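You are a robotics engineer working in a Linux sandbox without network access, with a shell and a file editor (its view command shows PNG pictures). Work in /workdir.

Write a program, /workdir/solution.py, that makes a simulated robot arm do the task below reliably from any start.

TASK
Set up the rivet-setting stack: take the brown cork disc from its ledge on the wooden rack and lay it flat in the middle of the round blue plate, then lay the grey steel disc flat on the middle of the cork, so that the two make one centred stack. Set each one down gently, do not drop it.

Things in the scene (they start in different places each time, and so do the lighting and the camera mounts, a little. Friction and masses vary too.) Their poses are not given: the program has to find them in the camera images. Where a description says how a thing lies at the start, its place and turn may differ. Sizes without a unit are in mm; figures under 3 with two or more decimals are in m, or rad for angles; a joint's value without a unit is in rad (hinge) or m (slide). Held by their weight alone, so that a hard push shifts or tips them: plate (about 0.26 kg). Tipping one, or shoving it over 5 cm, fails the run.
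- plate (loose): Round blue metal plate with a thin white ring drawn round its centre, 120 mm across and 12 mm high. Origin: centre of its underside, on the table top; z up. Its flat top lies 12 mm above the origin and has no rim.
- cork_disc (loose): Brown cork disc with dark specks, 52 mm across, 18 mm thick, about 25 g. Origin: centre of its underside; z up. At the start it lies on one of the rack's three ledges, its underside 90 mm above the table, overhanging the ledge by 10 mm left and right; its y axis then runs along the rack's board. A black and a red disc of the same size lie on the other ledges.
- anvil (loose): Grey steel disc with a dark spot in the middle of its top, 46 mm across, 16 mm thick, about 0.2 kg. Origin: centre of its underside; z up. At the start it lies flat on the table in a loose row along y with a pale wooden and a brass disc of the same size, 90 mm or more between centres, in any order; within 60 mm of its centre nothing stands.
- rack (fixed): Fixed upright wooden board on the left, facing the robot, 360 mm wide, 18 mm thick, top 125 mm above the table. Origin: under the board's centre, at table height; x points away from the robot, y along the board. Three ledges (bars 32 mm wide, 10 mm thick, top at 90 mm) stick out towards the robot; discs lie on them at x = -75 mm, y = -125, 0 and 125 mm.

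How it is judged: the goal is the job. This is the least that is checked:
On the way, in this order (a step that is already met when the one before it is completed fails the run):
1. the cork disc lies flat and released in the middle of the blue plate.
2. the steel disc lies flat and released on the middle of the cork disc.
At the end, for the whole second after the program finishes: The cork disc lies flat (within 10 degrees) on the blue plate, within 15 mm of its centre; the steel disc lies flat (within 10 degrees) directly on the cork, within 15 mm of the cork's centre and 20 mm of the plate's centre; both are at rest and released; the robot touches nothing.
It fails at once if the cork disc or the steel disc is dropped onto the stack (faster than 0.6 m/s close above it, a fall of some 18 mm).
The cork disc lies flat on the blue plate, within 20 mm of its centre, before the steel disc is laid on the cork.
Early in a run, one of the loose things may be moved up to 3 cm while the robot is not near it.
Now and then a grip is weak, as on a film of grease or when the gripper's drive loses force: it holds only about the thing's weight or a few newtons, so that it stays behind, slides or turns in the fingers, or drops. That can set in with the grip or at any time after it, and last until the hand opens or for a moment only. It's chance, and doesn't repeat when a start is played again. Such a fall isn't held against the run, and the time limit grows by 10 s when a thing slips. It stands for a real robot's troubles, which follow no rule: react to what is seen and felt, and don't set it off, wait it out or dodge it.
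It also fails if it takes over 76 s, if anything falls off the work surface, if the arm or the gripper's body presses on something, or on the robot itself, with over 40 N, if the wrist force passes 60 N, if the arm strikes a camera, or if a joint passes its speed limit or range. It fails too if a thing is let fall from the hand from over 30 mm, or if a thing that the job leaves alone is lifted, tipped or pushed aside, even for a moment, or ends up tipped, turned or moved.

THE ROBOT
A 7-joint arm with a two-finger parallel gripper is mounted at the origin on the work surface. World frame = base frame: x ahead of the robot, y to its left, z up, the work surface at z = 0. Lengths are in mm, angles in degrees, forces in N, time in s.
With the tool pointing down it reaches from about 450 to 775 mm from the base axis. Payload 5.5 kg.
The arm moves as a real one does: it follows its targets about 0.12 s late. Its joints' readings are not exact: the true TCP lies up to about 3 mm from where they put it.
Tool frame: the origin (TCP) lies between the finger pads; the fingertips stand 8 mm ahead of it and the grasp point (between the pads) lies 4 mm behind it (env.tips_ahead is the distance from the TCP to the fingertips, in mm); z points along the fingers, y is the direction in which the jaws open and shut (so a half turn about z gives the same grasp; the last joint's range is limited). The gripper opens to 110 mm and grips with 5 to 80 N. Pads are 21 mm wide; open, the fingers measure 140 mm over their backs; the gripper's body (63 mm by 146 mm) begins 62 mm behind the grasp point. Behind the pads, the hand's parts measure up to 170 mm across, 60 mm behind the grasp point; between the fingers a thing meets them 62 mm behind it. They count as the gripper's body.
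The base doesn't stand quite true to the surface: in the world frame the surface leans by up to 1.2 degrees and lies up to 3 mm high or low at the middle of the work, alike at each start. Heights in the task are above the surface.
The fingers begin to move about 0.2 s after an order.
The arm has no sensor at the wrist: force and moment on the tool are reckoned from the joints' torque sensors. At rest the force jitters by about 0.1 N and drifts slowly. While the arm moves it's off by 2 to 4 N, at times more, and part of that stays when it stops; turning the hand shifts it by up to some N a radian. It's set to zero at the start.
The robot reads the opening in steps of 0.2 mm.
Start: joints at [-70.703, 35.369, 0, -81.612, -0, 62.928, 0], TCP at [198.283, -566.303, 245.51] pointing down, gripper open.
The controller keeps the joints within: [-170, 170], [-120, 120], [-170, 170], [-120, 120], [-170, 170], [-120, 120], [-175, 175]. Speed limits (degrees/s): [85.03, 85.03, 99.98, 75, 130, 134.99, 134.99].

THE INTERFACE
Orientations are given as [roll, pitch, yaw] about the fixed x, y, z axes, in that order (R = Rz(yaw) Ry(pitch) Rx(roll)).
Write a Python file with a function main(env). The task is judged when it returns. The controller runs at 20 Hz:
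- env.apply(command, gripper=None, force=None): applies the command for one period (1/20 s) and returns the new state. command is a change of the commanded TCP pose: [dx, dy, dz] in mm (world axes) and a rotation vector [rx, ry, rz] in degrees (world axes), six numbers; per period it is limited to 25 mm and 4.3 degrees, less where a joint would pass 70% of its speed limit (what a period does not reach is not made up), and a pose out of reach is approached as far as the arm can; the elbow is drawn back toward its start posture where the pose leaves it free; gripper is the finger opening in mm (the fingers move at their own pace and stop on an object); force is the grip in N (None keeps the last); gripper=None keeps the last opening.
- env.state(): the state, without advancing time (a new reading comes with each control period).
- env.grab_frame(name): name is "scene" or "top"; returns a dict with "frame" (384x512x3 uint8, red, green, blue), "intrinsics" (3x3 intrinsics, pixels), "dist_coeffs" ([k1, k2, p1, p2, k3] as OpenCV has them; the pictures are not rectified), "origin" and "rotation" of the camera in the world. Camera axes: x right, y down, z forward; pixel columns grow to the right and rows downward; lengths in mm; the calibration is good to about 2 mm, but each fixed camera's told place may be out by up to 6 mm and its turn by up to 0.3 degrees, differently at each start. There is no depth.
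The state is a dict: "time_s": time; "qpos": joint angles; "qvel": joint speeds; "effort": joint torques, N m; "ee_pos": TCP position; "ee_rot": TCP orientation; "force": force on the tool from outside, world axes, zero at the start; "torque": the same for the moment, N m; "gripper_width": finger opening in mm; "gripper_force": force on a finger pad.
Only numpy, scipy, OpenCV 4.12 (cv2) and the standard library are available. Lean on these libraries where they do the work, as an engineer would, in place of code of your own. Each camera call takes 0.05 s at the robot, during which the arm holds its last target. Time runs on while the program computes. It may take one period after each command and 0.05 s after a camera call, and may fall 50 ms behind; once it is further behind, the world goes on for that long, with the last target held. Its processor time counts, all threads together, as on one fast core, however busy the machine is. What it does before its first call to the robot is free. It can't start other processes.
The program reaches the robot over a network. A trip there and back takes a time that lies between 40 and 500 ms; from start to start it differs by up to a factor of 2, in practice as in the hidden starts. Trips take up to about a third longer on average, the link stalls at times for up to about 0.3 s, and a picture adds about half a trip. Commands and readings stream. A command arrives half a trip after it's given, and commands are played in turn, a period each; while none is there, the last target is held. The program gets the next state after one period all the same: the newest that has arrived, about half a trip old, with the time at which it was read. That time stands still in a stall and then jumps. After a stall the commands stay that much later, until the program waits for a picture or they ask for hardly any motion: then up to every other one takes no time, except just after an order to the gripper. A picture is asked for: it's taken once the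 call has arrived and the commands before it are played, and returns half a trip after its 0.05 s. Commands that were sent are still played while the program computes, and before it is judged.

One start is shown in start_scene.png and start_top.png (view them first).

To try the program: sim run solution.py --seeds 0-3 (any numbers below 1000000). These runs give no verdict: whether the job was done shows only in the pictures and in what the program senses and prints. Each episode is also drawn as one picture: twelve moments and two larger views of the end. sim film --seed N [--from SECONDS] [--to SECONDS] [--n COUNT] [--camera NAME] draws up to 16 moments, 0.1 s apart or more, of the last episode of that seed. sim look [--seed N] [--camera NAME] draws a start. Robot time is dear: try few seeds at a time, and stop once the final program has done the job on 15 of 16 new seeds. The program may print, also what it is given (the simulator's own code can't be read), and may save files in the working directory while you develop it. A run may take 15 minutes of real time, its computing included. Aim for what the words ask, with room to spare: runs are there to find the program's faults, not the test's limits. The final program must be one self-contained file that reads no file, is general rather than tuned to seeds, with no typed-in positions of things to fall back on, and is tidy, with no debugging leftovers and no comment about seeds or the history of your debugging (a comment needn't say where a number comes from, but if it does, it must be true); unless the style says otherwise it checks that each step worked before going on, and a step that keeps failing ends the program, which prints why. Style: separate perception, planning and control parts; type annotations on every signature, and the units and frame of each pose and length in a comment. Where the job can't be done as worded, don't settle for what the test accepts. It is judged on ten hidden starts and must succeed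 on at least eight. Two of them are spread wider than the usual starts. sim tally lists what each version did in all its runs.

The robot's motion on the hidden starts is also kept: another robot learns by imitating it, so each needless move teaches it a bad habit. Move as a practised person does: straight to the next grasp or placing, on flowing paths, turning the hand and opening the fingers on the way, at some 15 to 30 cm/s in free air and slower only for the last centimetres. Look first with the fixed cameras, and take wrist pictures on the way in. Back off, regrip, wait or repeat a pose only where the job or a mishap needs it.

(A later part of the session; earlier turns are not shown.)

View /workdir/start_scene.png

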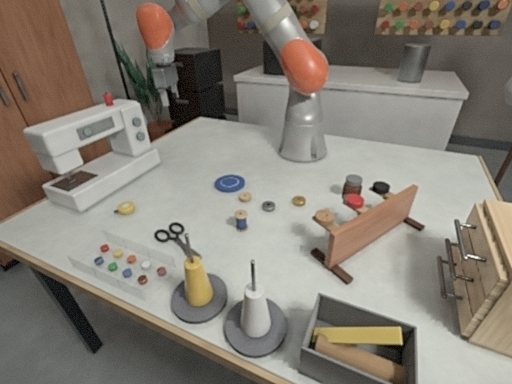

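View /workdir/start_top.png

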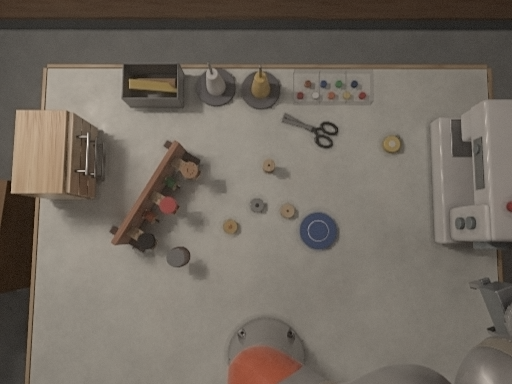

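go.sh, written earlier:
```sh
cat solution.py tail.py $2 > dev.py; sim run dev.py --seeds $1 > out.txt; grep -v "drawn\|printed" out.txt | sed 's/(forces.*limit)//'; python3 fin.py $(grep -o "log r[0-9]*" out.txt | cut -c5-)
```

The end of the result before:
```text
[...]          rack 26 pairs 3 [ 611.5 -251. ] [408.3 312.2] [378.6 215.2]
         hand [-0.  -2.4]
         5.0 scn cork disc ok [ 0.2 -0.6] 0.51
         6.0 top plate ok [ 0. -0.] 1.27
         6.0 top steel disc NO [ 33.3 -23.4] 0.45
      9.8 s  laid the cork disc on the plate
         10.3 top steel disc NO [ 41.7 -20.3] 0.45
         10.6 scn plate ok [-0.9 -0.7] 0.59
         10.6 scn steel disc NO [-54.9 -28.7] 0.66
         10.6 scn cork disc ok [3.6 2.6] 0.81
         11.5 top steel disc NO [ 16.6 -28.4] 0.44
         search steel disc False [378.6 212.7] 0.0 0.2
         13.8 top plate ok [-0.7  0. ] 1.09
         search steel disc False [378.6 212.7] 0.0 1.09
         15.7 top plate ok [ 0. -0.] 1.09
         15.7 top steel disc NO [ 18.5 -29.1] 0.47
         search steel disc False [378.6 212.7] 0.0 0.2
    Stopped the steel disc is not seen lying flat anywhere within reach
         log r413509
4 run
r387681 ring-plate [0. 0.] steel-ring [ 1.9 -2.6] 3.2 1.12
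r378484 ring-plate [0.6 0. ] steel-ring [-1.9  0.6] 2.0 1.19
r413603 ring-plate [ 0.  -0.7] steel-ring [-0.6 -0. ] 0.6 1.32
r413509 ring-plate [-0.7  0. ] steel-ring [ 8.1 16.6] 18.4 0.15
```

```bash
cd /workdir && cat solution.py | sed -n 1,520p
```

```bash
cd /workdir && cat solution.py | sed -n 520,1000p; cat vw.py tail.py go.sh ed.py
```

```text
"""Stack the cork disc on the blue plate, and the steel disc on the cork.

Units: mm, degrees, N, s; px in pictures. Positions are in the world (robot base) frame
unless a comment says otherwise. A "z" is a world coordinate, a "height" is measured up
from the work surface. A "pose" is the TCP's world [x, y, z (mm), yaw, lean (degrees)]:
the hand points down, turned by yaw about the vertical and by lean about its jaw axis.
"""
from __future__ import annotations

import itertools
from dataclasses import dataclass, replace
from typing import Any, Callable, Optional

import cv2
import numpy as np
from scipy.ndimage import maximum_filter, uniform_filter1d
from scipy.optimize import least_squares
from scipy.spatial.distance import cdist
from scipy.spatial.transform import Rotation

Array = np.ndarray
State = dict[str, Any]  # as the robot reports it
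Shot = dict[str, Any]  # as a camera reports it


# ======================================================================================
# The cell and the things in it
# ======================================================================================

class Failure(Exception):
    """The job can't go on; the message says why."""


class Slip(Exception):
    """The disc is not, or no longer, between the fingers."""

    def __init__(self, where: Array) -> None:
        super().__init__()
        self.where = where  # world position (mm) of the TCP when the loss was felt


@dataclass(frozen=True)
class Disc:
    name: str
    radius: float  # mm
    thickness: float  # mm
    tint: int  # +1 warm, -1 blue, 0 grey
    grip: float = 0.0  # N; light, so that the pads give way when the disc is set down


PLATE = Disc("plate", 60.0, 12.0, -1)
CORK = Disc("cork disc", 26.0, 18.0, +1, grip=8.0)
STEEL = Disc("steel disc", 23.0, 16.0, 0, grip=13.0)
RED = Disc("red disc", 26.0, 18.0, +1)
RING_RADIUS = 34.0  # mm, of the white line on the plate

# mm, rack frame (x away from the robot, y along the board, heights above the surface)
BOARD_HALF_WIDTH, BOARD_HEIGHT = 180.0, 125.0
SLOT_X, SLOT_YS = -75.0, (-125.0, 0.0, 125.0)
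LEDGE_END_X, LEDGE_HALF_WIDTH, LEDGE_HEIGHT = -105.0, 16.0, 90.0

# World z = a + b x + c y (mm) of the work surface, measured by touching it with the fingertips
SURFACE = np.array([-0.75, 0.0060, -0.0068])

SHOULDER_Z, UPPER_ARM, FOREARM, WRIST_TO_TCP = 360.0, 420.0, 400.0, 275.5  # mm
REACH = (410.0, 810.0)  # mm from the base axis, the hand upright near the surface
# True x, y, z per mm as the joints tell them; fitted to pictures of the hand and of laid discs.
# The program's world coordinates are those the joints tell.
TRUE_SCALE = np.array([1.0, 0.994, 1.0])
TIPS_AHEAD = 8.0  # mm, from the TCP to the fingertips


def surface_z(xy: Array) -> Array:
    """World z (mm) of the work surface under world points xy (..., 2) (mm)."""
    return SURFACE[0] + xy @ SURFACE[1:]


def at_height(xy: Array, height: float | Array) -> Array:
    """World points (..., 3) (mm) that lie `height` mm above the surface at xy (..., 2)."""
    return np.concatenate([xy, (surface_z(xy) + height)[..., None]], axis=-1)


def heading(angle: float | Array) -> Array:
    """Unit vectors (..., 2) at `angle` degrees from the x axis."""
    return np.stack([np.cos(np.radians(angle)), np.sin(np.radians(angle))], axis=-1)


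def azimuth(xy: Array) -> float:
    """Direction (degrees) of a world point (mm) as seen from the base axis."""
    return float(np.degrees(np.arctan2(xy[1], xy[0])))


def distance(a: Array, b: Array) -> float:
    """Horizontal distance (mm) between two world points (mm)."""
    return float(np.linalg.norm(a[:2] - b[:2]))


def circle(count: int) -> Array:
    """`count` points (count, 2) spread evenly round the unit circle."""
    return heading(np.arange(count) * 360.0 / count)


@dataclass(frozen=True)
class Rack:
    origin: Array  # world xy, mm
    yaw: float  # degrees, of the rack's x axis in the world
    cork_y: float  # mm, rack frame: the ledge that the cork starts on

    def to_world(self, xy: Array) -> Array:
        """World xy (mm) of rack-frame points (..., 2) (mm)."""
        return self.origin + xy @ heading(self.yaw + np.array([0.0, 90.0]))

    def on_ledge(self, xy: Array) -> bool:
        """Whether a disc centred on world xy (mm) would rest on the cork's ledge."""
        x, y = heading(self.yaw + np.array([0.0, 90.0])) @ (xy - self.origin)
        return LEDGE_END_X < x < 0.0 and abs(y - self.cork_y) < LEDGE_HALF_WIDTH

    def points(self) -> Array:
        """World points (n, 3) (mm) on the rack and on what it carries, except the cork."""
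        def bar(y: float, half_width: float, end_x: float, height: float) -> Array:
            """Points (rack x, y, height) (mm) over a bar that sticks out from the board."""
            return np.array(list(itertools.product(
                np.linspace(-9.0, end_x, 9), y + half_width * np.array([-1, 0, 1]), [height])))

        parts = [np.linspace([-9.0, -BOARD_HALF_WIDTH, h], [-9.0, BOARD_HALF_WIDTH, h], 25)
                 for h in (10.0, 70.0, BOARD_HEIGHT)]
        for y in SLOT_YS:
            parts += [bar(y, LEDGE_HALF_WIDTH, LEDGE_END_X, LEDGE_HEIGHT - h) for h in (0.0, 10.0)]
            if y != self.cork_y:
                rim = [SLOT_X, y] + RED.radius * circle(16)
                parts.append(np.c_[rim, np.full(16, LEDGE_HEIGHT + RED.thickness)])
        for side in (-1, 1):  # the spools on pegs between the ledges, and the feet
            parts += [bar(side * 62.5, 16.0, -72.0, 70.0), bar(side * 165.0, 12.0, -72.0, 12.0)]
        points = np.vstack(parts)
        return at_height(self.to_world(points[:, :2]), points[:, 2])


# ======================================================================================
# Perception
# ======================================================================================

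class Camera:
    """A fixed camera, with a correction to its told pose."""

    def __init__(self, shot: Shot) -> None:
        self.intrinsics = np.asarray(shot["intrinsics"], float)  # px
        self.distortion = np.asarray(shot["dist_coeffs"], float)
        self.told_origin = np.asarray(shot["origin"], float)  # world, mm
        self.told_axes = Rotation.from_euler("xyz", shot["rotation"], degrees=True)
        self.looks_down = self.told_axes.apply([0.0, 0.0, 1.0])[2] < -0.9
        self.correct(np.zeros(6))

    def correct(self, error: Array) -> None:
        """Offset the told pose by a shift (mm) and a rotation vector (degrees), world axes."""
        self.origin = self.told_origin + error[:3]
        self.axes = (Rotation.from_rotvec(error[3:], degrees=True) * self.told_axes).as_matrix()

    def project(self, points: Array) -> Array:
        """Pixels (..., 2) of world points (..., 3) (mm)."""
        local = ((points * TRUE_SCALE - self.origin) @ self.axes).reshape(-1, 1, 3)
        pixels, _ = cv2.projectPoints(local, np.zeros(3), np.zeros(3),
                                      self.intrinsics, self.distortion)
        return pixels.reshape(*points.shape[:-1], 2)

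    def locate(self, pixels: Array, height: float) -> Array:
        """World xy (..., 2) (mm) where the pixels' rays are `height` mm above the surface."""
        flat = cv2.undistortPoints(pixels.reshape(-1, 1, 2).astype(float),
                                   self.intrinsics, self.distortion)[:, 0]
        rays = np.c_[flat, np.ones(len(flat))] @ self.axes.T
        above = self.origin[2] - surface_z(self.origin[:2]) - height
        lengths = above / (rays[:, :2] @ SURFACE[1:] - rays[:, 2])
        xy = (self.origin[:2] + rays[:, :2] * lengths[:, None]) / TRUE_SCALE[:2]
        return xy.reshape(pixels.shape)

    def scale(self, point: Array) -> float:
        """Magnification (px per mm) at a world point (mm)."""
        return float(self.intrinsics[0, 0] / ((point - self.origin) @ self.axes[:, 2]))


@dataclass(frozen=True)
class Sighting:
    """A disc as seen by one camera; its place follows that camera's calibration."""
    camera: Camera
    disc: Disc
    pixel: Array  # px, centre of the disc's top
    height: float  # mm, of the disc's underside above the surface

    @property
    def top(self) -> float:
        """Height (mm) of the disc's top above the surface."""
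        return self.height + self.disc.thickness

    @property
    def xy(self) -> Array:
        """World xy (mm) of the disc's centre."""
        return self.camera.locate(self.pixel, self.top)


def sample(image: Array, pixels: Array) -> Array:
    """Interpolated values of an image at pixels (..., n, 2)."""
    grid = pixels.reshape(-1, pixels.shape[-2], 2).astype(np.float32)
    values = cv2.remap(image, grid, None, cv2.INTER_LINEAR, borderMode=cv2.BORDER_REPLICATE)
    return values.reshape(pixels.shape[:-1] + image.shape[2:])


def best_shift(score: Callable[[Array], Array], reach: float) -> tuple[Array, float]:
    """The image shift (px) within `reach` px that scores best, and its score."""
    best, value = np.zeros(2), 0.0
    for span, step in ((np.ceil(reach), 1.0), (0.8, 0.2)):
        ticks = np.arange(-span, span + step / 2, step)
        shifts = best + np.stack(np.meshgrid(ticks, ticks), axis=-1).reshape(-1, 2)
        scores = score(shifts)
        best, value = shifts[np.argmax(scores)], float(scores.max())
    return best, value


def greyness(warmth: Array, redness: Array) -> Array:
    """How well colours pass for steel, from 0 to 1; steel may look bluer than the table."""
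    colour = np.maximum(np.maximum(warmth, -0.45 * warmth), np.abs(redness))
    return np.clip((0.15 - colour) / 0.07, 0.0, 1.0)


class Picture:
    """One frame, balanced so that the table is 1 in every colour."""

    def __init__(self, camera: Camera, frame: Array, state: State) -> None:
        self.camera, self.state = camera, state
        table = np.linspace(*REACH, 12)[:, None, None] * heading(np.linspace(-40, 40, 24))
        image = frame.astype(np.float32)
        white = np.median(sample(image, camera.project(at_height(table, 0.0))), axis=(0, 1))
        red, green, blue = cv2.split(cv2.GaussianBlur(image / white, (3, 3), 0.5))
        self.luma = (red + green + blue) / 3
        self.warmth = red - blue
        self.redness = red - 2 * green + blue
        self.luma_slope, self.warmth_slope = (
            cv2.merge([cv2.Sobel(channel, -1, *order, scale=1 / 8) for order in ((1, 0), (0, 1))])
            for channel in (self.luma, self.warmth))

    def read(self, channel: Array, xy: Array, height: float) -> Array:
        """A channel's values at world xy (..., n, 2) (mm), `height` mm above the surface."""
        return sample(channel, self.camera.project(at_height(xy, height)))

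    def in_view(self, height: float, arm_radius: float) -> Array:
        """Mask of reachable space `height` mm up, less an arm of `arm_radius` mm."""
        arc = heading(np.linspace(-65.0, 65.0, 31))
        border = np.vstack([(REACH[0] - 70.0) * arc, (REACH[1] + 40.0) * arc[::-1]])
        mask = np.zeros(self.luma.shape, np.uint8)
        cv2.fillPoly(mask, [self.camera.project(at_height(border, height)).astype(np.int32)], 1)
        swing, pitch = self.state["qpos"][:2]
        rise, out = UPPER_ARM * heading(pitch)
        tcp = np.asarray(self.state["ee_pos"])
        back = Rotation.from_euler("xyz", self.state["ee_rot"], degrees=True).apply([0, 0, -1])
        chain = [np.array([0.0, 0.0, SHOULDER_Z]), np.r_[out * heading(swing), SHOULDER_Z + rise],
                 tcp + WRIST_TO_TCP * back, tcp + 100.0 * back]
        for start, end in zip(chain, chain[1:]):
            for point in np.linspace(start, end, 10):
                cv2.circle(mask, self.camera.project(point).astype(int).tolist(),
                           int(arm_radius * self.camera.scale(point)), 0, -1)
        return mask.astype(np.float32)

    def shows(self, seen: Sighting) -> bool:
        """Whether the place of a sighting is clear of the arm."""
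        return bool(self.read(self.in_view(seen.top, 95.0), seen.xy[None], seen.top)[0])

    def disc_score(self, disc: Disc, xy: Array, height: float) -> Callable[[Array], Array]:
        """Scores image shifts (n, 2) (px) of a disc lying at world xy (mm), `height` mm up."""
        top = height + disc.thickness
        rim = xy + disc.radius * circle(36)
        upper, lower = (self.camera.project(at_height(rim, h)) for h in (top, height))
        centre = self.camera.project(at_height(xy, top))
        normals = (np.roll(upper, -1, axis=0) - np.roll(upper, 1, axis=0)) @ [[0, -1], [1, 0]]
        normals *= np.sign(np.sum(normals * (upper - centre), axis=1, keepdims=True))
        normals /= np.linalg.norm(normals, axis=1, keepdims=True)
        outline = np.where(np.sum((lower - upper) * normals, 1, keepdims=True) > 0, lower, upper)
        # From above, the plate's white ring would mislead, so there cork goes by its bright top.
        by_top = disc is CORK and height == PLATE.thickness and self.camera.looks_down
        outline = upper if by_top else outline
        face = centre + (upper[::2] - centre) * (0.8 if disc.tint else 0.65)
        spot = centre + (upper[::6] - centre) * 0.1
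        rings = [centre + (upper - centre) * (RING_RADIUS + aside) / disc.radius
                 for aside in (-5.0, 0.0, 5.0)]

        def score(shifts: Array) -> Array:
            shifts = shifts[:, None]
            edge = np.sum(sample(self.luma_slope, outline + shifts) * normals, axis=-1)
            edge = -3 * edge if by_top else np.abs(edge)
            warmth = sample(self.warmth, face + shifts)
            if disc.tint:
                fading = -np.sum(sample(self.warmth_slope, outline + shifts) * normals, axis=-1)
                support = np.tanh(disc.tint * fading / 0.16 + edge / 0.15).mean(axis=1)
                if disc is PLATE and self.camera.looks_down:
                    inner, line, outer = (sample(self.luma, ring + shifts) for ring in rings)
                    support += np.clip(line - np.maximum(inner, outer), 0.0, 0.15).mean(axis=1) * 3
                return support * np.clip(disc.tint * warmth / 0.07, 0.0, 1.0).mean(axis=1)
            luma = sample(self.luma, face + shifts) + 1e-3
            shade = np.percentile(luma, 15, axis=1)
            darkness = np.clip(1 - sample(self.luma, spot + shifts).mean(axis=1) / shade, 0, 1)
            grey = greyness(warmth, sample(self.redness, face + shifts)).mean(axis=1)
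            if self.camera.looks_down:  # the face is even, unlike other grey things with dark parts
                grey *= np.clip((0.18 - luma.std(axis=1) / luma.mean(axis=1)) / 0.1, 0.0, 1.0)
            return grey * (0.6 * np.tanh(edge / 0.05).mean(axis=1) + darkness)

        return score

    def fit(self, disc: Disc, xy: Array, height: float, reach: float) -> tuple[Sighting, float]:
        """The best match of a disc within about `reach` mm of world xy (mm), and its score."""
        for span in (reach * self.camera.scale(at_height(xy, height)), 0.0):
            shift, score = best_shift(self.disc_score(disc, xy, height), span)
            pixel = self.camera.project(at_height(xy, height + disc.thickness)) + shift
            seen = Sighting(self.camera, disc, pixel, height)
            xy = seen.xy
        return seen, score

    def find_near(self, disc: Disc, xy: Array, height: float, reach: float) -> Optional[Sighting]:
        """Like `fit`, but None unless the match is convincing."""
        seen, score = self.fit(disc, xy, height, reach)
        # Shadows on the table pass for a grey rim, while nothing on the plate passes for cork.
        needed = {(STEEL, 0.0): 0.7, (CORK, PLATE.thickness): 0.2}.get((disc, height), 0.42)
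        return seen if score > needed and distance(seen.xy, xy) < 1.5 * reach else None

    def find_among(self, disc: Disc, height: float, response: Array,
                   needed: float) -> Optional[Sighting]:
        """The best match of a disc at a response image's peaks, if it scores over `needed`."""
        response = response * self.in_view(height + disc.thickness, 125.0)
        rows, columns = np.nonzero((response == maximum_filter(response, 9)) & (response > 0.03))
        peaks = np.c_[columns, rows][np.argsort(-response[rows, columns])[:5]]
        fits = [self.fit(disc, self.camera.locate(peak, height + disc.thickness), height, 8.0)
                for peak in peaks]
        seen, score = max(fits, key=lambda fit: fit[1], default=(None, 0.0))
        return seen if score > needed else None

    def spots(self) -> Array:
        """Response image, from above: small dark spots with even, grey surroundings."""
        ring = cv2.circle(np.zeros((11, 11), np.uint8), (5, 5), 4, 1)
        grey = greyness(cv2.blur(self.warmth, (9, 9)), cv2.blur(self.redness, (9, 9)))
        return (cv2.erode(self.luma, ring) - self.luma) * grey

    def find_hand(self) -> Optional[tuple[Array, Array]]:
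        """A world point (mm) on the hand as the joints tell it, and the pixel it is seen at."""
        tcp, gap = np.asarray(self.state["ee_pos"]), self.state["gripper_width"] / 2
        turn = Rotation.from_euler("xyz", self.state["ee_rot"], degrees=True)
        # The body and the fingers as they look: x, y and z ranges, mm, tool frame.
        boxes = [((-23, 23), (-70, 70), (-135.5, -68.5))]
        boxes += [((-8.5, 8.5), (side * (gap + 1), side * (gap + 12)), (-60, TIPS_AHEAD))
                  for side in (-1, 1)]
        hulls = [cv2.convexHull(self.camera.project(
            tcp + turn.apply(list(itertools.product(*box)))).astype(np.float32)) for box in boxes]
        edges = []  # pixel and outward normal; none behind the body, or against the wrist on top
        for hull in hulls:
            for start, end in zip(hull[:, 0], np.roll(hull[:, 0], -1, axis=0)):
                length = np.linalg.norm(end - start)
                normal = (end - start) @ [[0, -1], [1, 0]] / length
                for pixel in np.linspace(start, end, int(length / 1.5) + 2)[1:-1].tolist():
                    if normal[1] > -0.7 and cv2.pointPolygonTest(hulls[0], pixel, True) < 0.3:
                        edges.append((pixel, normal))
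        outline, across = np.array(edges).swapaxes(0, 1)

        def score(shifts: Array) -> Array:
            """The hand is mostly darker than what is behind it, and near where it is told."""
            slopes = np.sum(sample(self.luma_slope, outline + shifts[:, None]) * across, axis=-1)
            support = np.tanh(np.maximum(slopes, -0.4 * slopes) / 0.08).mean(axis=1)
            return support - 0.006 * np.sum(shifts ** 2, axis=1)

        shift, value = best_shift(score, 4.0)
        middle = tcp + turn.apply([0.0, 0.0, -70.0])
        return (middle, self.camera.project(middle) + shift) if value > 0.3 else None


def find_rack(top: Picture, red: Sighting) -> Optional[Rack]:
    """The rack, found by turning its model about the red disc for each order of the discs."""
    yaws = azimuth(red.xy) + np.arange(-80.0, 81.0, 1.0)
    axes = heading(np.stack([yaws, yaws + 90.0], axis=1))
    board = np.linspace([3.0, 10.0 - BOARD_HALF_WIDTH], [3.0, BOARD_HALF_WIDTH - 10.0], 10)
    face = 0.8 * CORK.radius * circle(6)

    def mean(channel: Array, offsets: Array, height: float) -> Array:
        """A channel's mean, by yaw, at rack-frame offsets (mm) from the red disc."""
        return top.read(channel, red.xy + offsets @ axes, height).mean(axis=1)

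    candidates = []
    for red_y, black_y, cork_y in itertools.permutations(SLOT_YS):
        slot = np.array([SLOT_X, red_y])
        scores = (2 * mean(top.warmth, board - slot, BOARD_HEIGHT)
                  - mean(top.warmth, board - slot + [16.0, 0.0], BOARD_HEIGHT)
                  + mean(top.warmth, face + [0.0, cork_y - red_y], red.top)
                  + 0.7 * (1 - mean(top.luma, face + [0.0, black_y - red_y], red.top)))
        best = int(np.argmax(scores))
        candidates.append((scores[best], Rack(red.xy - slot @ axes[best], yaws[best], cork_y)))
    score, rack = max(candidates, key=lambda candidate: candidate[0])
    return rack if score > 0.6 else None


def required(found: Any, name: str) -> Any:
    if found is None:
        raise Failure(f"the {name} can't be found in the top picture")
    return found


class World:
    """What is known of the scene: the cameras, the rack and the last sighting of each disc."""

    NUDGE = 40.0  # mm, how far from its last place a disc is looked for
    ROLL = 220.0  # mm, how far from where it fell a disc is looked for at first

    def __init__(self, top_shot: Shot, scene_shot: Shot, state: State) -> None:
        self.cameras = {"top": Camera(top_shot), "scene": Camera(scene_shot)}
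        self.first = top = self.picture("top", top_shot, state)
        red = top.find_among(RED, LEDGE_HEIGHT, cv2.blur(top.redness, (11, 11)), 0.38)
        self.red: Sighting = required(red, RED.name)
        self.rack: Rack = required(find_rack(top, self.red), "rack")
        slot = self.rack.to_world(np.array([SLOT_X, self.rack.cork_y]))
        spots = top.spots()
        for pixel in top.camera.project(self.rack.points()).astype(int).tolist():
            cv2.circle(spots, pixel, 3, 0.0, -1)  # the tips of the pegs look like spots
        found = {PLATE: top.find_among(PLATE, 0.0, -cv2.blur(top.warmth, (35, 35)), 0.3),
                 CORK: top.find_near(CORK, slot, LEDGE_HEIGHT, 20.0),
                 STEEL: top.find_among(STEEL, 0.0, spots, 0.65)}
        self.seen = {disc: required(seen, disc.name) for disc, seen in found.items()}
        self.first_steel = self.seen[STEEL]
        self.released_at: dict[Disc, Array] = {}  # world xy, mm
        scene = self.picture("scene", scene_shot, state)
        pairs = [(seen, scene.find_near(seen.disc, seen.xy, seen.height, 22.0))
                 for seen in (self.red, self.seen[CORK], self.seen[PLATE])]
        self.pairs = [(seen, other) for seen, other in pairs if other]
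        self.calibrate([])

    def picture(self, name: str, shot: Shot, state: State) -> Picture:
        return Picture(self.cameras[name], shot["frame"], state)

    def xy(self, disc: Disc) -> Array:
        """World xy (mm) of a disc's centre."""
        return self.seen[disc].xy

    def aim(self, base: Disc) -> Array:
        """World xy (mm) to bring the hand to for stacking on `base`.

        Unless it has moved since, that is where the hand let go of it: errors of the arm cancel.
        """
        seen = self.xy(base)
        released = self.released_at.get(base, seen)
        return released if distance(released, seen) < 8.0 else seen

    def offset(self, disc: Disc, base: Disc) -> float:
        """How far (mm) a disc is from the centre of `base`; infinite unless it lies on it."""
        lies_on = abs(self.seen[disc].height - self.seen[base].top) < 1.0
        return distance(self.xy(disc), self.xy(base)) if lies_on else np.inf

    def calibrate(self, known: list[tuple[Array, Array]]) -> None:
        """Correct both cameras to agree with each other and with known points.

        `known`: pairs of a world point (mm) and its pixel in the scene camera.
        """
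        spread = np.tile([3.0] * 3 + [0.15] * 3, 2)  # mm and degrees, of the told poses

        def residuals(errors: Array) -> Array:
            for camera, error in zip(self.cameras.values(), (errors * spread).reshape(2, 6)):
                camera.correct(error)
            marks = [(at_height(top.xy, top.top), scene.pixel) for top, scene in self.pairs]
            misses = [(self.cameras["scene"].project(point) - pixel) / 0.4
                      for point, pixel in marks + known]
            return np.concatenate([errors, *misses])

        before = self.red.xy
        residuals(least_squares(residuals, np.zeros(12), method="lm", xtol=1e-2, ftol=1e-2).x)
        self.rack = replace(self.rack, origin=self.rack.origin + self.red.xy - before)

    def calibrate_on_hand(self, scene: Picture) -> None:
        if hand := scene.find_hand():
            self.calibrate([hand])

    def expect(self, disc: Disc, xy: Array, height: float) -> None:
        """Note that a disc was left at world xy (mm), its underside `height` mm up."""
        camera = self.cameras["top"]
        pixel = camera.project(at_height(xy, height + disc.thickness))
        self.seen[disc] = Sighting(camera, disc, pixel, height)
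        self.released_at[disc] = xy

    def track(self, top: Picture, disc: Disc) -> bool:
        """Look from above for a disc near its last place; say whether it was seen."""
        last = self.seen[disc]
        seen = top.find_near(disc, last.xy, last.height, self.NUDGE) if top.shows(last) else None
        self.seen[disc] = seen or last
        return seen is not None

    def review(self, scene: Picture, disc: Disc, doubt: float) -> bool:
        """Like `track`, in the scene picture, which judges range only to within `doubt` mm."""
        last = self.seen[disc]
        seen = scene.find_near(disc, last.xy, last.height, self.NUDGE)
        if seen and distance(seen.xy, last.xy) > doubt:
            self.seen[disc] = seen
        return seen is not None

    def confirm(self, scene: Picture, disc: Disc, within: float) -> bool:
        """Whether the scene picture shows a disc `within` so many mm of its last place."""
        last = self.seen[disc]
        return scene.find_near(disc, last.xy, last.height, within / 1.5) is not None

    def support(self, disc: Disc, xy: Array) -> float:
        """Height (mm) of the underside of a disc that lies at world xy (mm), maybe leaning."""
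        height = 0.0
        for base in (self.seen[PLATE], self.seen[CORK if disc is STEEL else STEEL]):
            overhang = max(distance(xy, base.xy) - base.disc.radius, 0.0)
            if overhang < disc.radius - 2.0 and base.height < LEDGE_HEIGHT:
                height += max(base.top - height, 0.0) * disc.radius / (disc.radius + overhang)
        return height

    def lies_on_ledge(self, top: Picture, seen: Sighting) -> bool:
        """Whether a match is the cork on its ledge: unlike the bare ledge, it overhangs."""
        across = seen.xy + np.outer([-21.0, 0.0, 21.0], heading(self.rack.yaw + 90.0))
        left, middle, right = top.read(top.warmth, across, seen.top)
        return self.rack.on_ledge(seen.xy) and min(left, right) > 0.55 * middle

    def search(self, top: Picture, disc: Disc, lost_at: Array, far: bool) -> bool:
        """Look for a disc that fell near the world point `lost_at` (mm); say if it was found.

        Unless `far`, only the surroundings of that point are searched.
        """
        last, first = self.seen[disc], self.first
        seen = top.find_near(disc, last.xy, last.height, self.NUDGE) if top.shows(last) else None
        if last.height == LEDGE_HEIGHT:
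```

```text
        if last.height == LEDGE_HEIGHT:
            if seen and self.lies_on_ledge(top, seen):
                self.seen[disc] = seen
                return True
            seen = None
        spot = at_height(lost_at[:2], 0.0)
        nearby = cv2.circle(np.zeros_like(top.luma), top.camera.project(spot).astype(int).tolist(),
                            int(self.ROLL * top.camera.scale(spot)), 1.0, -1)
        region = 1.0 if far else nearby
        # Only what was not there in the first picture counts.
        if seen is None and disc is CORK:
            gained = np.clip(top.warmth, 0.0, 0.3) - np.clip(first.warmth, 0.0, 0.3)
            seen = top.find_among(CORK, 0.0, region * cv2.blur(gained, (13, 13)), 0.55)
            if seen and first.fit(CORK, seen.xy, 0.0, 0.0)[1] > 0.4:
                seen = None
        elif seen is None:
            gained = top.spots() - 3 * np.maximum(maximum_filter(first.spots(), 5), 0.0)
            seen = top.find_among(STEEL, 0.0, region * gained, 0.7)
        if seen is None:
            return False
        height = self.support(disc, seen.xy)
        xy = top.camera.locate(seen.pixel, height + disc.thickness)
        self.seen[disc] = top.fit(disc, xy, height, 4.0)[0]
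        return True

    def obstacles(self, centre: Array, disc: Disc, reach: float) -> Array:
        """World points (n, 3) (mm) on all but `disc` within `reach` mm of world xy `centre`."""
        top, rack, low = self.first, self.rack.points(), 18.0  # low: mm, height of the clutter
        ticks = np.arange(-reach, reach, 5.0)
        grid = centre + np.stack(np.meshgrid(ticks, ticks), axis=-1)
        warmth, luma = top.read(top.warmth, grid, low), top.read(top.luma, grid, low)
        clutter = grid[(warmth > 0.13) | (luma < 0.3)]
        known = np.vstack([top.camera.locate(top.camera.project(rack), low), self.first_steel.xy])
        clutter = clutter[cdist(clutter, known).min(axis=1) > 18.0]
        rims = [at_height(seen.xy + seen.disc.radius * circle(48), seen.top)
                for seen in self.seen.values()
                if seen.disc is not disc and seen.top > self.seen[disc].height + 1.0]
        points = np.vstack([rack, at_height(clutter, low), *rims])
        return points[np.linalg.norm(points[:, :2] - centre, axis=1) < reach]


# ======================================================================================
# Planning
# ======================================================================================

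PERIOD = 0.05  # s
CRUISE_SPEED, ACCELERATION, TURN_SPEED = 280.0, 800.0, 60.0  # mm/s, mm/s^2, degrees/s
JOINT_SPEEDS = 0.55 * np.array([85.0, 85.0, 75.0, 130.0, 135.0, 135.0])  # degrees/s, as `joints`
OPENING = 80.0  # mm, between the pads when taking or leaving a disc
TIP_GAP = 5.5  # mm, from a held disc's underside up to the fingertips
OVER_TABLE, OVER_RACK = 90.0, BOARD_HEIGHT + 22.0  # mm, heights of the fingertips on the way
# Parts of the hand: half sizes along x and y, and z of the front face; mm, tool frame
FINGERS, BODY = (10.5, OPENING / 2 + 15.0, TIPS_AHEAD), (31.5, 73.0, -66.0)
LADEN_FINGERS = (CORK.radius, CORK.radius + 15.0, TIPS_AHEAD + TIP_GAP)
SLIGHT_LEAN = 8.0  # degrees; up to this, the arm sweeps hardly wider than when upright
SLIGHT_LEANS = [np.zeros(1)] + [np.array([-lean, lean]) for lean in (2.0, 4.0, 6.0, SLIGHT_LEAN)]
STEEP_LEANS = np.array([-36.0, -28.0, -20.0, -12.0, 12.0, 20.0, 28.0, 36.0])
HOVER = np.array([0.0, 0.0, 45.0, 0.0, 0.0])  # change of pose, from a grasp to just above it


def hand_pose(xy: Array, tip_height: float, yaw: float | Array, lean: float | Array = 0.0) -> Array:
    """Poses (..., 5) at world xy (mm) with the fingers' lowest corner `tip_height` mm up."""
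    drop = heading(np.abs(lean)) @ [TIPS_AHEAD, FINGERS[0]]
    return np.stack(np.broadcast_arrays(*xy, surface_z(xy) + tip_height + drop, yaw, lean), -1)


def orientation(poses: Array) -> Rotation:
    """The tool's orientation in the world at one pose (5,) or at many (n, 5)."""
    angles = np.broadcast_arrays(180.0, poses[..., 4], poses[..., 3])
    return Rotation.from_euler("xyz", np.stack(angles, axis=-1), degrees=True)


def joints(poses: Array) -> Array:
    """Angles (n, 6) (degrees) of joints 1, 2 and 4 to 7 at poses (n, 5), with joint 3 at zero."""
    tool = orientation(poses)
    x, y, z = (poses[:, :3] - tool.apply([0.0, 0.0, WRIST_TO_TCP]) - [0.0, 0.0, SHOULDER_Z]).T
    cosine = (x * x + y * y + z * z - UPPER_ARM ** 2 - FOREARM ** 2) / (2 * UPPER_ARM * FOREARM)
    bend = np.arccos(np.clip(cosine, -1.0, 1.0))
    swing = np.arctan2(y, x)
    pitch = (np.arctan2(np.hypot(x, y), z)
             - np.arctan2(FOREARM * np.sin(bend), UPPER_ARM + FOREARM * np.cos(bend)))
    wrist = (Rotation.from_euler("ZY", np.c_[swing, pitch + bend]).inv() * tool).as_euler("ZYZ")
    return np.degrees(np.c_[swing, pitch, -bend, wrist])


def reachable(poses: Array) -> Array:
    """Which poses (n, 5) are inside the joints' ranges and off the wrist's singularity."""
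    elbow, forearm, wrist, flange = joints(poses)[:, 2:].T
    return ((-118.5 < elbow) & (elbow < -15.0) & (np.abs(forearm) < 150.0)
            & (12.0 < wrist) & (wrist < 115.0) & (np.abs(flange) < 160.0))


def clearance(points: Array, poses: Array, part: tuple[float, float, float]) -> Array:
    """Gap (mm), by pose (m, 5), from world points (n, 3) (mm) to a part and all behind it."""
    local = (points - poses[:, None, :3]) @ orientation(poses).as_matrix()
    local[..., :2] = np.abs(local[..., :2])
    beyond = local - part
    gaps = np.linalg.norm(np.maximum(beyond, 0.0), axis=-1) + np.minimum(beyond.max(axis=-1), 0.0)
    return gaps.min(axis=1, initial=np.inf)


def backed_out(poses: Array) -> Array:
    """Poses (..., 5) drawn back along the fingers until they are over the table's clutter."""
    back = orientation(poses).apply([0.0, 0.0, -1.0])
    rise = np.maximum(surface_z(poses[..., :2]) + OVER_TABLE + TIPS_AHEAD - poses[..., 2], 0.0)
    shift = back * (rise / back[..., 2])[..., None]
    return np.concatenate([poses[..., :3] + shift, poses[..., 3:]], axis=-1)


def choose_pose(xy: Array, height: float, obstacles: Array, yaw: float,
                lean_groups: list[Array]) -> Optional[Array]:
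    """A pose for the hand round a disc at world xy (mm), its underside `height` mm up.

    Room from the obstacles (world points, mm) comes first, then little leaning, then staying
    near `yaw` (degrees). A later group of leans (degrees) is tried only if room is short.
    """
    yaws = yaw + np.arange(-240.0, 240.0, 6.0)
    yaws = yaws[np.abs(yaws - 180.0 - azimuth(xy)) < 120.0]  # keeps the last joint in mid range
    best, best_merit, best_room = None, -np.inf, -np.inf
    for leans in lean_groups:
        poses = hand_pose(xy, height + TIP_GAP, *np.meshgrid(yaws, leans)).reshape(-1, 5)
        poses = poses[reachable(poses) & reachable(backed_out(poses))]
        if len(poses):
            room = np.minimum(*(clearance(obstacles, poses, part) for part in (FINGERS, BODY)))
            merit = (np.minimum(room, 16.0) - 0.07 * np.abs(poses[:, 3] - yaw)
                     - 0.15 * np.abs(poses[:, 4]))
            index = int(np.argmax(merit))
            if merit[index] > best_merit:
                best, best_merit, best_room = poses[index], merit[index], room[index]
        if best_room > 5.0:
            break
    return best if best_room > -2.0 else None


def grasp_pose(world: World, disc: Disc, start: Array) -> Array:
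    """The pose for taking a disc; the hand leans only for reach or to get under a ledge."""
    seen = world.seen[disc]
    if seen.height == LEDGE_HEIGHT:  # the jaws go along the board, to the overhanging sides
        middle = 180.0 + azimuth(seen.xy)  # the yaw at which the last joint is at zero
        yaw = middle + (world.rack.yaw - middle + 90.0) % 180.0 - 90.0
        poses = hand_pose(seen.xy, seen.height + TIP_GAP, yaw, np.concatenate(SLIGHT_LEANS))
        pose = next(iter(poses[reachable(poses) & reachable(poses + HOVER)]), None)
    else:
        pose = choose_pose(seen.xy, seen.height, world.obstacles(seen.xy, disc, 150.0),
                           start[3], SLIGHT_LEANS + [STEEP_LEANS])
    if pose is None:
        raise Failure(f"the hand can't get at the {disc.name}")
    return pose


def stacking_pose(world: World, disc: Disc, base: Disc, start: Array) -> Array:
    """The pose at which the held disc touches down on the middle of `base`."""
    xy, yaw = world.aim(base), start[3]
    if disc is CORK:  # the scene camera should see it between the fingers
        aside = (azimuth(world.cameras["scene"].origin[:2] - xy) - yaw + 90.0) % 180.0 - 90.0
        yaw += aside - np.clip(aside, -35.0, 35.0)
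    pose = choose_pose(xy, world.seen[base].top, world.rack.points(), yaw,
                       [start[4] + leans for leans in SLIGHT_LEANS])
    if pose is None:
        raise Failure(f"the middle of the {base.name} is out of reach")
    return pose


def parking_pose(world: World, disc: Disc, start: Array) -> Array:
    """The pose at which the held disc touches down on a clear spot of the table close by."""
    here = start[:2]
    spots = here + np.vstack([radius * circle(18) for radius in (70.0, 100.0, 140.0)])
    spots = spots[(np.abs(np.linalg.norm(spots, axis=1) - 520.0) < 80.0)
                  & (np.linalg.norm(spots - world.xy(PLATE), axis=1) > 2 * PLATE.radius)]
    obstacles = world.obstacles(here, disc, 250.0)
    room = cdist(spots, obstacles[:, :2]).min(axis=1, initial=65.0)
    options = []
    for spot in spots[room > max(room.max(initial=0.0) - 15.0, 40.0)]:
        for turn in np.arange(-60.0, 61.0, 15.0):
            pose = hand_pose(spot, TIP_GAP, start[3] + turn, start[4])
            options.append((distance(spot, here) + abs(spot[1]) + 2 * abs(turn), pose))
    poses = np.array([pose for _, pose in sorted(options, key=lambda option: option[0])])
    if len(poses):
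        fits = reachable(poses) & reachable(backed_out(poses))
        for pose in poses[fits]:
            if clearance(obstacles, pose[None], BODY)[0] > 15.0:
                return pose
    raise Failure(f"there is no room to put the {disc.name} aside")


def viewing_poses(start: Array) -> list[Array]:
    """Poses that uncover the place under `start` for the top camera: a near one, a far one."""
    here = azimuth(start)
    angles = (here - 42.0, -70.0) if here > -15.0 else (here + 42.0, 55.0)
    return [hand_pose(500.0 * heading(angle), 180.0, 180.0 + angle) for angle in angles]


def ground_track(start: Array, goal: Array) -> Array:
    """41 poses from start to goal: straight, but bowed out where the wrist would near the base."""
    line = np.linspace(start, goal, 41)
    to_wrist = orientation(line).apply([0.0, 0.0, -WRIST_TO_TCP])[:, :2]
    wrist = np.linspace(start[:2] + to_wrist[0], goal[:2] + to_wrist[-1], len(line))
    straight = np.linalg.norm(wrist, axis=1)
    round_way = np.linspace(straight[0], straight[-1], len(line))
    bow = np.max((np.minimum(round_way, 460.0) - straight) / (round_way - straight + 1e-6))
    radii = straight + np.clip(bow, 0.0, 1.0) * (round_way - straight)
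    line[:, :2] = wrist * (radii / straight)[:, None] - to_wrist
    return line


def arch(start: Array, goal: Array, rack: Rack, descent: float, laden: bool) -> Array:
    """Poses (n, 5) up from start, over all that is in the way, and down to goal.

    The corners are rounded, and the last `descent` mm are straight.
    """
    track = ground_track(backed_out(start), backed_out(goal))
    span = distance(track[0], track[-1])
    needed = np.full(len(track), goal[2] + descent)
    if span > 45.0 or abs(goal[4]) > SLIGHT_LEAN:
        floor = surface_z(track[:, :2]) + TIPS_AHEAD
        track[:, 2] = floor + OVER_TABLE
        by_rack = clearance(rack.points(), track, LADEN_FINGERS if laden else FINGERS) < 15.0
        needed = floor + np.where(by_rack, OVER_RACK, OVER_TABLE)
        needed = np.max(needed - 0.3 * cdist(track[:, :2], track[:, :2]), axis=1)
    end_z = max(goal[2] + descent, needed[-1])
    slope = np.linspace(max(start[2], needed[0]), end_z, len(track))
    track[:, 2] = uniform_filter1d(np.maximum(slope, needed), 5, mode="nearest")
    track[0, 2], track[-1, 2] = slope[0], slope[-1]
    cut = int(np.clip(40 * 80.0 / max(span, 1.0), 1, 19))  # track points given to a corner
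    share = np.linspace(0.0, 1.0, 20)[:, None]

    def corner(end: Array, apex: Array, side: Array, straight: float) -> Array:
        straight = 50.0 if abs(end[4]) > SLIGHT_LEAN else straight  # out from under a ledge first
        foot = end + (apex - end) * min(straight / max(apex[2] - end[2], 1e-6), 1.0)
        return (1 - share) ** 2 * foot + 2 * share * (1 - share) * apex + share ** 2 * side

    return np.vstack([start, corner(start, track[0], track[cut], 22.0), track[cut + 1:-cut - 1],
                      corner(goal, track[-1], track[-cut - 1], descent)[::-1], goal])


def schedule(path: Array, arrival_speed: float) -> Array:
    """Poses (n, 5), one a period, along a path of poses; it slows to `arrival_speed` (mm/s)."""
    # Each step counts as the distance that, at cruising speed, takes as long as its travel,
    # its bend, the hand's turn or a joint's swing needs, so that one speed limit covers all.
    path = path[np.r_[True, np.linalg.norm(np.diff(path, axis=0), axis=1) > 1e-3]]
    if len(path) < 2:
        return path
    steps = np.diff(path, axis=0)
    travel = np.linalg.norm(steps[:, :3], axis=1)
    directions = steps[:, :3] / (travel[:, None] + 1e-6)
    bends = np.linalg.norm(np.diff(directions, axis=0, prepend=directions[:1]), axis=1)
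    swings = np.abs(np.diff(np.unwrap(joints(path), period=360.0, axis=0), axis=0))
    lengths = CRUISE_SPEED * np.max([travel / CRUISE_SPEED,
                                     np.sqrt(travel * bends / (1.5 * ACCELERATION)),
                                     np.linalg.norm(steps[:, 3:], axis=1) / TURN_SPEED,
                                     np.max(swings / JOINT_SPEEDS, axis=1)], axis=0)
    marks = np.r_[0.0, np.cumsum(lengths)]
    travelled, speed = [0.0], 0.0
    while travelled[-1] < marks[-1]:
        left = marks[-1] - travelled[-1]
        speed = min(CRUISE_SPEED, speed + ACCELERATION * PERIOD,
                    arrival_speed + min(5.0 * left, np.sqrt(ACCELERATION * left)))
        travelled.append(travelled[-1] + speed * PERIOD)
    poses = np.stack([np.interp(travelled + travelled[-1:], marks, axis) for axis in path.T], 1)
    return uniform_filter1d(poses, 3, axis=0, mode="nearest")


# ======================================================================================
# Control
# ======================================================================================

class Arm:
    """Streams poses and gripper orders to the robot, and watches what the hand feels."""

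    BLOCKED = 45.0  # N, upward force that ends a descent

    def __init__(self, env: Any) -> None:
        self.env = env
        self.state: State = env.state()
        # The pose and the orientation as last commanded
        self.pose = np.r_[self.state["ee_pos"], self.state["ee_rot"][2] % 360.0, 0.0]
        self.turn = Rotation.from_euler("xyz", self.state["ee_rot"], degrees=True)
        self.held: Optional[Disc] = None
        self.felt: list[float] = []  # N, upward force in each period of the last move

    def step(self, pose: Array, opening: Optional[float] = None,
             grip: Optional[float] = None) -> None:
        """Command a pose for one period, and maybe an opening (mm) and a grip (N)."""
        turn = orientation(pose)
        change = np.r_[pose[:3] - self.pose[:3], (turn * self.turn.inv()).as_rotvec(degrees=True)]
        self.state = self.env.apply(change, opening, grip)
        self.pose, self.turn = pose, turn

    def wait(self, done: Callable[[], bool], limit: float) -> bool:
        """Hold the pose until `done`, for at most `limit` s; say whether it came about."""
        for _ in range(round(limit / PERIOD)):
            if done():
                return True
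            self.step(self.pose)
        return done()

    def take_up_error(self) -> None:
        """At rest: go on from where the arm is, if a joint limit held it short of its target."""
        if np.linalg.norm(self.state["ee_pos"] - self.pose[:3]) > 2.0:
            self.pose = np.r_[self.state["ee_pos"], self.pose[3:]]

    def gripping(self, disc: Disc) -> bool:
        return abs(self.state["gripper_width"] - 2 * disc.radius) < 5.0

    def wait_open(self) -> None:
        if not self.wait(lambda: self.state["gripper_width"] > OPENING - 12.0, 2.0):
            raise Failure("the fingers don't open")

    def follow(self, path: Array, arrival_speed: float, opening: Optional[float] = None) -> None:
        """Run along poses (n, 5), slowing to `arrival_speed` (mm/s), opening to `opening` (mm).

        Brakes and raises if the held disc is lost or the hand is blocked.
        """
        self.felt = []
        for pose in schedule(path, arrival_speed):
            motion = pose - self.pose
            self.step(pose, opening)
            opening = None
            self.felt.append(self.state["force"][2])
            if self.held and not self.gripping(self.held):
                slip = Slip(self.state["ee_pos"])
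                self.brake(motion)
                if not self.wait(lambda: self.state["gripper_width"] < 8.0, 1.5):
                    raise Failure(f"the {self.held.name} is wedged askew between the fingers")
                raise slip
            if motion[2] < 0.0 and self.felt[-1] > self.BLOCKED:
                self.brake(motion)
                raise Failure("the hand is blocked on its way down")

    def brake(self, motion: Array) -> None:
        """Run out a motion (change of pose a period); a descent is taken back at once."""
        rise = max(self.state["ee_pos"][2] - self.pose[2], 0.0)
        for share in (0.75, 0.5, 0.25):
            change = share * motion
            change[2] = max(change[2], min(share * rise / 1.5, 12.0))
            self.step(self.pose + change)

    def touch_down(self, floor_z: float) -> bool:
        """End a descent with the disc bearing on something, above world z `floor_z` (mm)."""
        free = float(np.percentile(self.felt[-20:], 40))  # N

        def bearing() -> bool:
            return self.state["force"][2] > free + 4.0

        self.wait(lambda: bearing() or self.state["ee_pos"][2] < self.pose[2] + 0.2, 1.0)
        while not bearing() and self.pose[2] > floor_z:
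            self.step(self.pose - [0.0, 0.0, 0.12, 0.0, 0.0])
        return self.wait(bearing, 0.4)

    def shoot(self, camera: str) -> Shot:
        shot = self.env.grab_frame(camera)
        self.state = self.env.state()
        return shot


# ======================================================================================
# The job
# ======================================================================================

class Job:
    """Moves one disc after another until the stack is seen to be right."""

    ATTEMPTS = 4  # for each disc
    CENTRED = 10.0  # mm, greatest accepted offset from the centre of the disc below
    DOUBT, SHADED_DOUBT = 6.5, 12.0  # mm, the scene camera's error: in the open; under the hand

    def __init__(self, env: Any) -> None:
        self.arm = Arm(env)
        self.world = World(self.arm.shoot("top"), self.arm.shoot("scene"), self.arm.state)
        self.first_approach = True

    def log(self, message: str) -> None:
        print(f"{self.arm.state['time_s']:5.1f} s  {message}")

    def look(self, camera: str) -> Picture:
        shot = self.arm.shoot(camera)
        return self.world.picture(camera, shot, self.arm.state)

    def travel(self, goal: Array, descent: float, arrival_speed: float,
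               opening: Optional[float] = None) -> None:
        """Arch over to a pose; `descent` and `opening` in mm, `arrival_speed` in mm/s."""
        path = arch(self.arm.pose, goal, self.world.rack, descent, self.arm.held is not None)
        self.arm.follow(path, arrival_speed, opening)

    def withdraw(self) -> None:
        """Lift the open hand clear of the things on the table, unless it is clear already."""
        goal = backed_out(self.arm.pose)
        if goal[2] > self.arm.pose[2] + 10.0:
            self.arm.wait_open()
            self.arm.follow(np.linspace(self.arm.pose, goal, 10), 60.0)

    def approach(self, disc: Disc) -> None:
        """Bring the open fingers round a disc."""
        arm, world = self.arm, self.world
        goal = hand_pose(world.xy(disc), world.seen[disc].height + TIP_GAP, *arm.pose[3:])
        if np.linalg.norm(goal - arm.pose) < 12.0:  # they are still round it
            arm.follow(np.linspace(arm.pose, goal, 10), 25.0)
            return
        goal = grasp_pose(world, disc, arm.pose)
        if self.first_approach:
            # One look on the way in ties the cameras to the hand and shows if the disc has moved.
            self.first_approach = False
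            self.travel(goal + HOVER, 0.0, 30.0, OPENING)
            arm.step(arm.pose)
            scene = self.look("scene")
            world.calibrate_on_hand(scene)
            world.review(scene, disc, self.DOUBT)
            goal = grasp_pose(world, disc, arm.pose)
        self.travel(goal, 27.0, 25.0)

    def grasp(self, disc: Disc) -> None:
        """Close on a disc; while the fingers move, see where it has to go."""
        arm, world = self.arm, self.world
        arm.step(arm.pose, 0.0, disc.grip)
        top = self.look("top")
        plate_seen = world.track(top, PLATE)
        world.track(top, STEEL if disc is CORK else CORK)
        if disc is CORK and not plate_seen:
            world.review(self.look("scene"), PLATE, self.DOUBT)
        arm.wait(lambda: arm.state["gripper_width"] < 2 * disc.radius + 1.5, 1.5)
        arm.take_up_error()
        if not arm.gripping(disc):
            raise Slip(arm.state["ee_pos"])
        arm.held = disc

    def release(self) -> None:
        self.arm.held = None
        self.arm.step(self.arm.pose, OPENING)

    def set_down(self, disc: Disc, base: Optional[Disc]) -> None:
        """Carry the held disc to `base` (None: aside), lower it until it bears, and let go."""
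        world, start = self.world, self.arm.pose
        contact = (stacking_pose(world, disc, base, start) if base
                   else parking_pose(world, disc, start))
        self.travel(contact - [0.0, 0.0, 1.0, 0.0, 0.0], 25.0, 10.0)
        if not self.arm.touch_down(contact[2] - TIP_GAP + 1.5):
            self.log(f"no contact felt under the {disc.name}; the cameras will decide")
        self.release()
        world.expect(disc, contact[:2], world.seen[base].top if base else 0.0)

    def check_cork(self) -> None:
        """While the fingers open, see how the cork lies, and where the steel disc is now."""
        world = self.world
        steel_seen = world.track(self.look("top"), STEEL)
        scene = self.look("scene")
        world.review(scene, PLATE, self.SHADED_DOUBT)
        steel_seen = steel_seen or world.review(scene, STEEL, self.DOUBT)
        self.arm.wait_open()
        # Only the top camera is exact enough to correct the cork by.
        if world.offset(CORK, PLATE) > self.CENTRED or not world.confirm(scene, CORK, CORK.radius):
            self.find_again(CORK)
        if not steel_seen:
            self.find_again(STEEL)

    def draw_back(self, disc: Disc) -> None:
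        """Draw back from a disc and see how it lies."""
        self.withdraw()
        if not self.world.confirm(self.look("scene"), disc, self.SHADED_DOUBT):
            self.find_again(disc)

    def find_again(self, disc: Disc, slip: Optional[Slip] = None) -> None:
        """Find a disc that was lost, moving the arm out of the top view only if need be."""
        world, found = self.world, False
        lost_at = slip.where if slip else world.xy(disc)
        left_behind = slip is not None and distance(lost_at, world.xy(disc)) < 25.0
        self.withdraw()
        views = [None, *viewing_poses(self.arm.pose)]
        for view in views:
            if view is not None:
                self.travel(view, 0.0, 60.0)
            top = self.look("top")
            world.track(top, PLATE)
            found = world.search(top, disc, lost_at, view is views[-1] and not found) or found
            if not found and left_behind and view is None:
                found = world.confirm(self.look("scene"), disc, self.DOUBT)
            # Steel that has come down beside the cork may have knocked it.
            gap = distance(world.xy(STEEL), world.xy(CORK))
            knocked = disc is STEEL and CORK.radius < gap < 110.0
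            if found and (not knocked or world.search(top, CORK, world.xy(CORK), False)):
                return
        if not found:
import pickle,sys,cv2,numpy as np
import solution as S
# usage: vw.py log:idx,idx ...
ims=[]
for a in sys.argv[1:]:
    n,ix=a.split(':');L,F=pickle.load(open(f'data/{n}.pkl','rb'))
    print(n,[(i,f[0],round(f[2]['time_s'],1)) for i,f in enumerate(F)])
    for i in ix.split(','):
        name,fr,st=F[int(i)];c=S.Camera(fr)
        if name=='scene':
            u,v=c.project(np.r_[st['ee_pos'][:2],st['ee_pos'][2]*.7]).round().astype(int);h=32
            im=cv2.resize(fr['frame'][v-h:v+h,u-h:u+h,::-1],(448,448),interpolation=cv2.INTER_CUBIC)
        else: im=cv2.resize(fr['frame'][70:330,150:410,::-1],(448,448),interpolation=cv2.INTER_CUBIC)
        cv2.putText(im,f"{n} {i} {st['time_s']:.1f}",(5,20),0,.6,(0,0,255),2);ims.append(im)
while len(ims)%4: ims.append(ims[0]*0)
cv2.imwrite('pics/a.png',np.vstack([np.hstack(ims[i:i+4]) for i in range(0,len(ims),4)]))

# ---- development wrapper ----
import pickle as _pk
class _Env:
    def __init__(s,e): s.e=e; s.L=[]; s.F=[]; s.job=None; s.hook=None
    def state(s): return s.e.state()
    def apply(s,c,g=None,f=None):
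        if s.hook: g,f=s.hook(s,g,f)
        st=s.e.apply(c,g,f); s.L.append((np.array(c),g,f,st,s.job.arm.pose.copy() if s.job else None)); return st
    def grab_frame(s,n):
        fr=s.e.grab_frame(n); s.F.append((n,fr,s.e.state())); return fr
HOOK=None
def main(env):
    np.set_printoptions(suppress=True,precision=1)
    e=_Env(env); e.hook=HOOK
    on=Picture.find_near; ofit=Picture.fit; last=[0]
    def fit(p,*a):
        r=ofit(p,*a); last[0]=r; return r
    Picture.fit=fit
    def fn(p,d,xy,h,reach):
        r=on(p,d,xy,h,reach)
        if e.job: print(f"     {p.state['time_s']:.1f}",'top' if p.camera.origin[2]>1000 else 'scn',d.name,'ok' if r else 'NO',last[0][0].xy-xy,round(last[0][1],2))
        return r
    Picture.find_near=fn
    oc=World.calibrate_on_hand
    def ca(w,sc):
        b=w.xy(CORK);oc(w,sc);print('     hand',w.xy(CORK)-b)
    World.calibrate_on_hand=ca
    osr=World.search
    def sr(w,t,d,*a):
        r=osr(w,t,d,*a);print('     search',d.name,r,w.xy(d),round(w.seen[d].height,1),round(last[0][1],2));return r
    World.search=sr
    od=Arm.touch_down
    def td(a,fl):
        r=od(a,fl); b=np.percentile(a.felt[-20:],40)
        z=[s[3]['ee_pos'][2]-fl-4 for s in e.L[-25:] if s[3]['force'][2]>b+4 and s[3]['ee_pos'][2]-fl<25]
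        print('     touch',r,'at',np.round(z[:1],1),'cmd',round(a.pose[2]-fl-4,1),'F',round(a.state['force'][2]-b,1),'pose',a.pose); return r
    Arm.touch_down=td
    try:
        e.job=j=Job(e); print('     rack',round(j.world.rack.yaw),'pairs',len(j.world.pairs),*[v.xy for k,v in j.world.seen.items()]); j.run()
        t=j.arm.state['time_s']; j.travel(viewing_poses(j.arm.pose)[0],0,200); e.grab_frame('top')
        w=j.world; print('     cork-plate',w.xy(CORK)-w.xy(PLATE))
    except Failure as f: print('Stopped',f)
    finally:
        n=int(abs(e.F[0][1]['origin'][0]*1000)); _pk.dump((e.L,e.F),open('data/r%d.pkl'%n,'wb')); print('     log r%d'%n)
cat solution.py tail.py $2 > dev.py; sim run dev.py --seeds $1 > out.txt; grep -v "drawn\|printed" out.txt | sed 's/(forces.*limit)//'; python3 fin.py $(grep -o "log r[0-9]*" out.txt | cut -c5-)
s=open('solution.py').read()
def rep(a,b):
    global s
    assert s.count(a)==1,(s.count(a),a)
    s=s.replace(a,b)
def between(a,b,new):
    global s
    i=s.index(a);j=s.index(b,i); s=s[:i]+new+s[j:]
```

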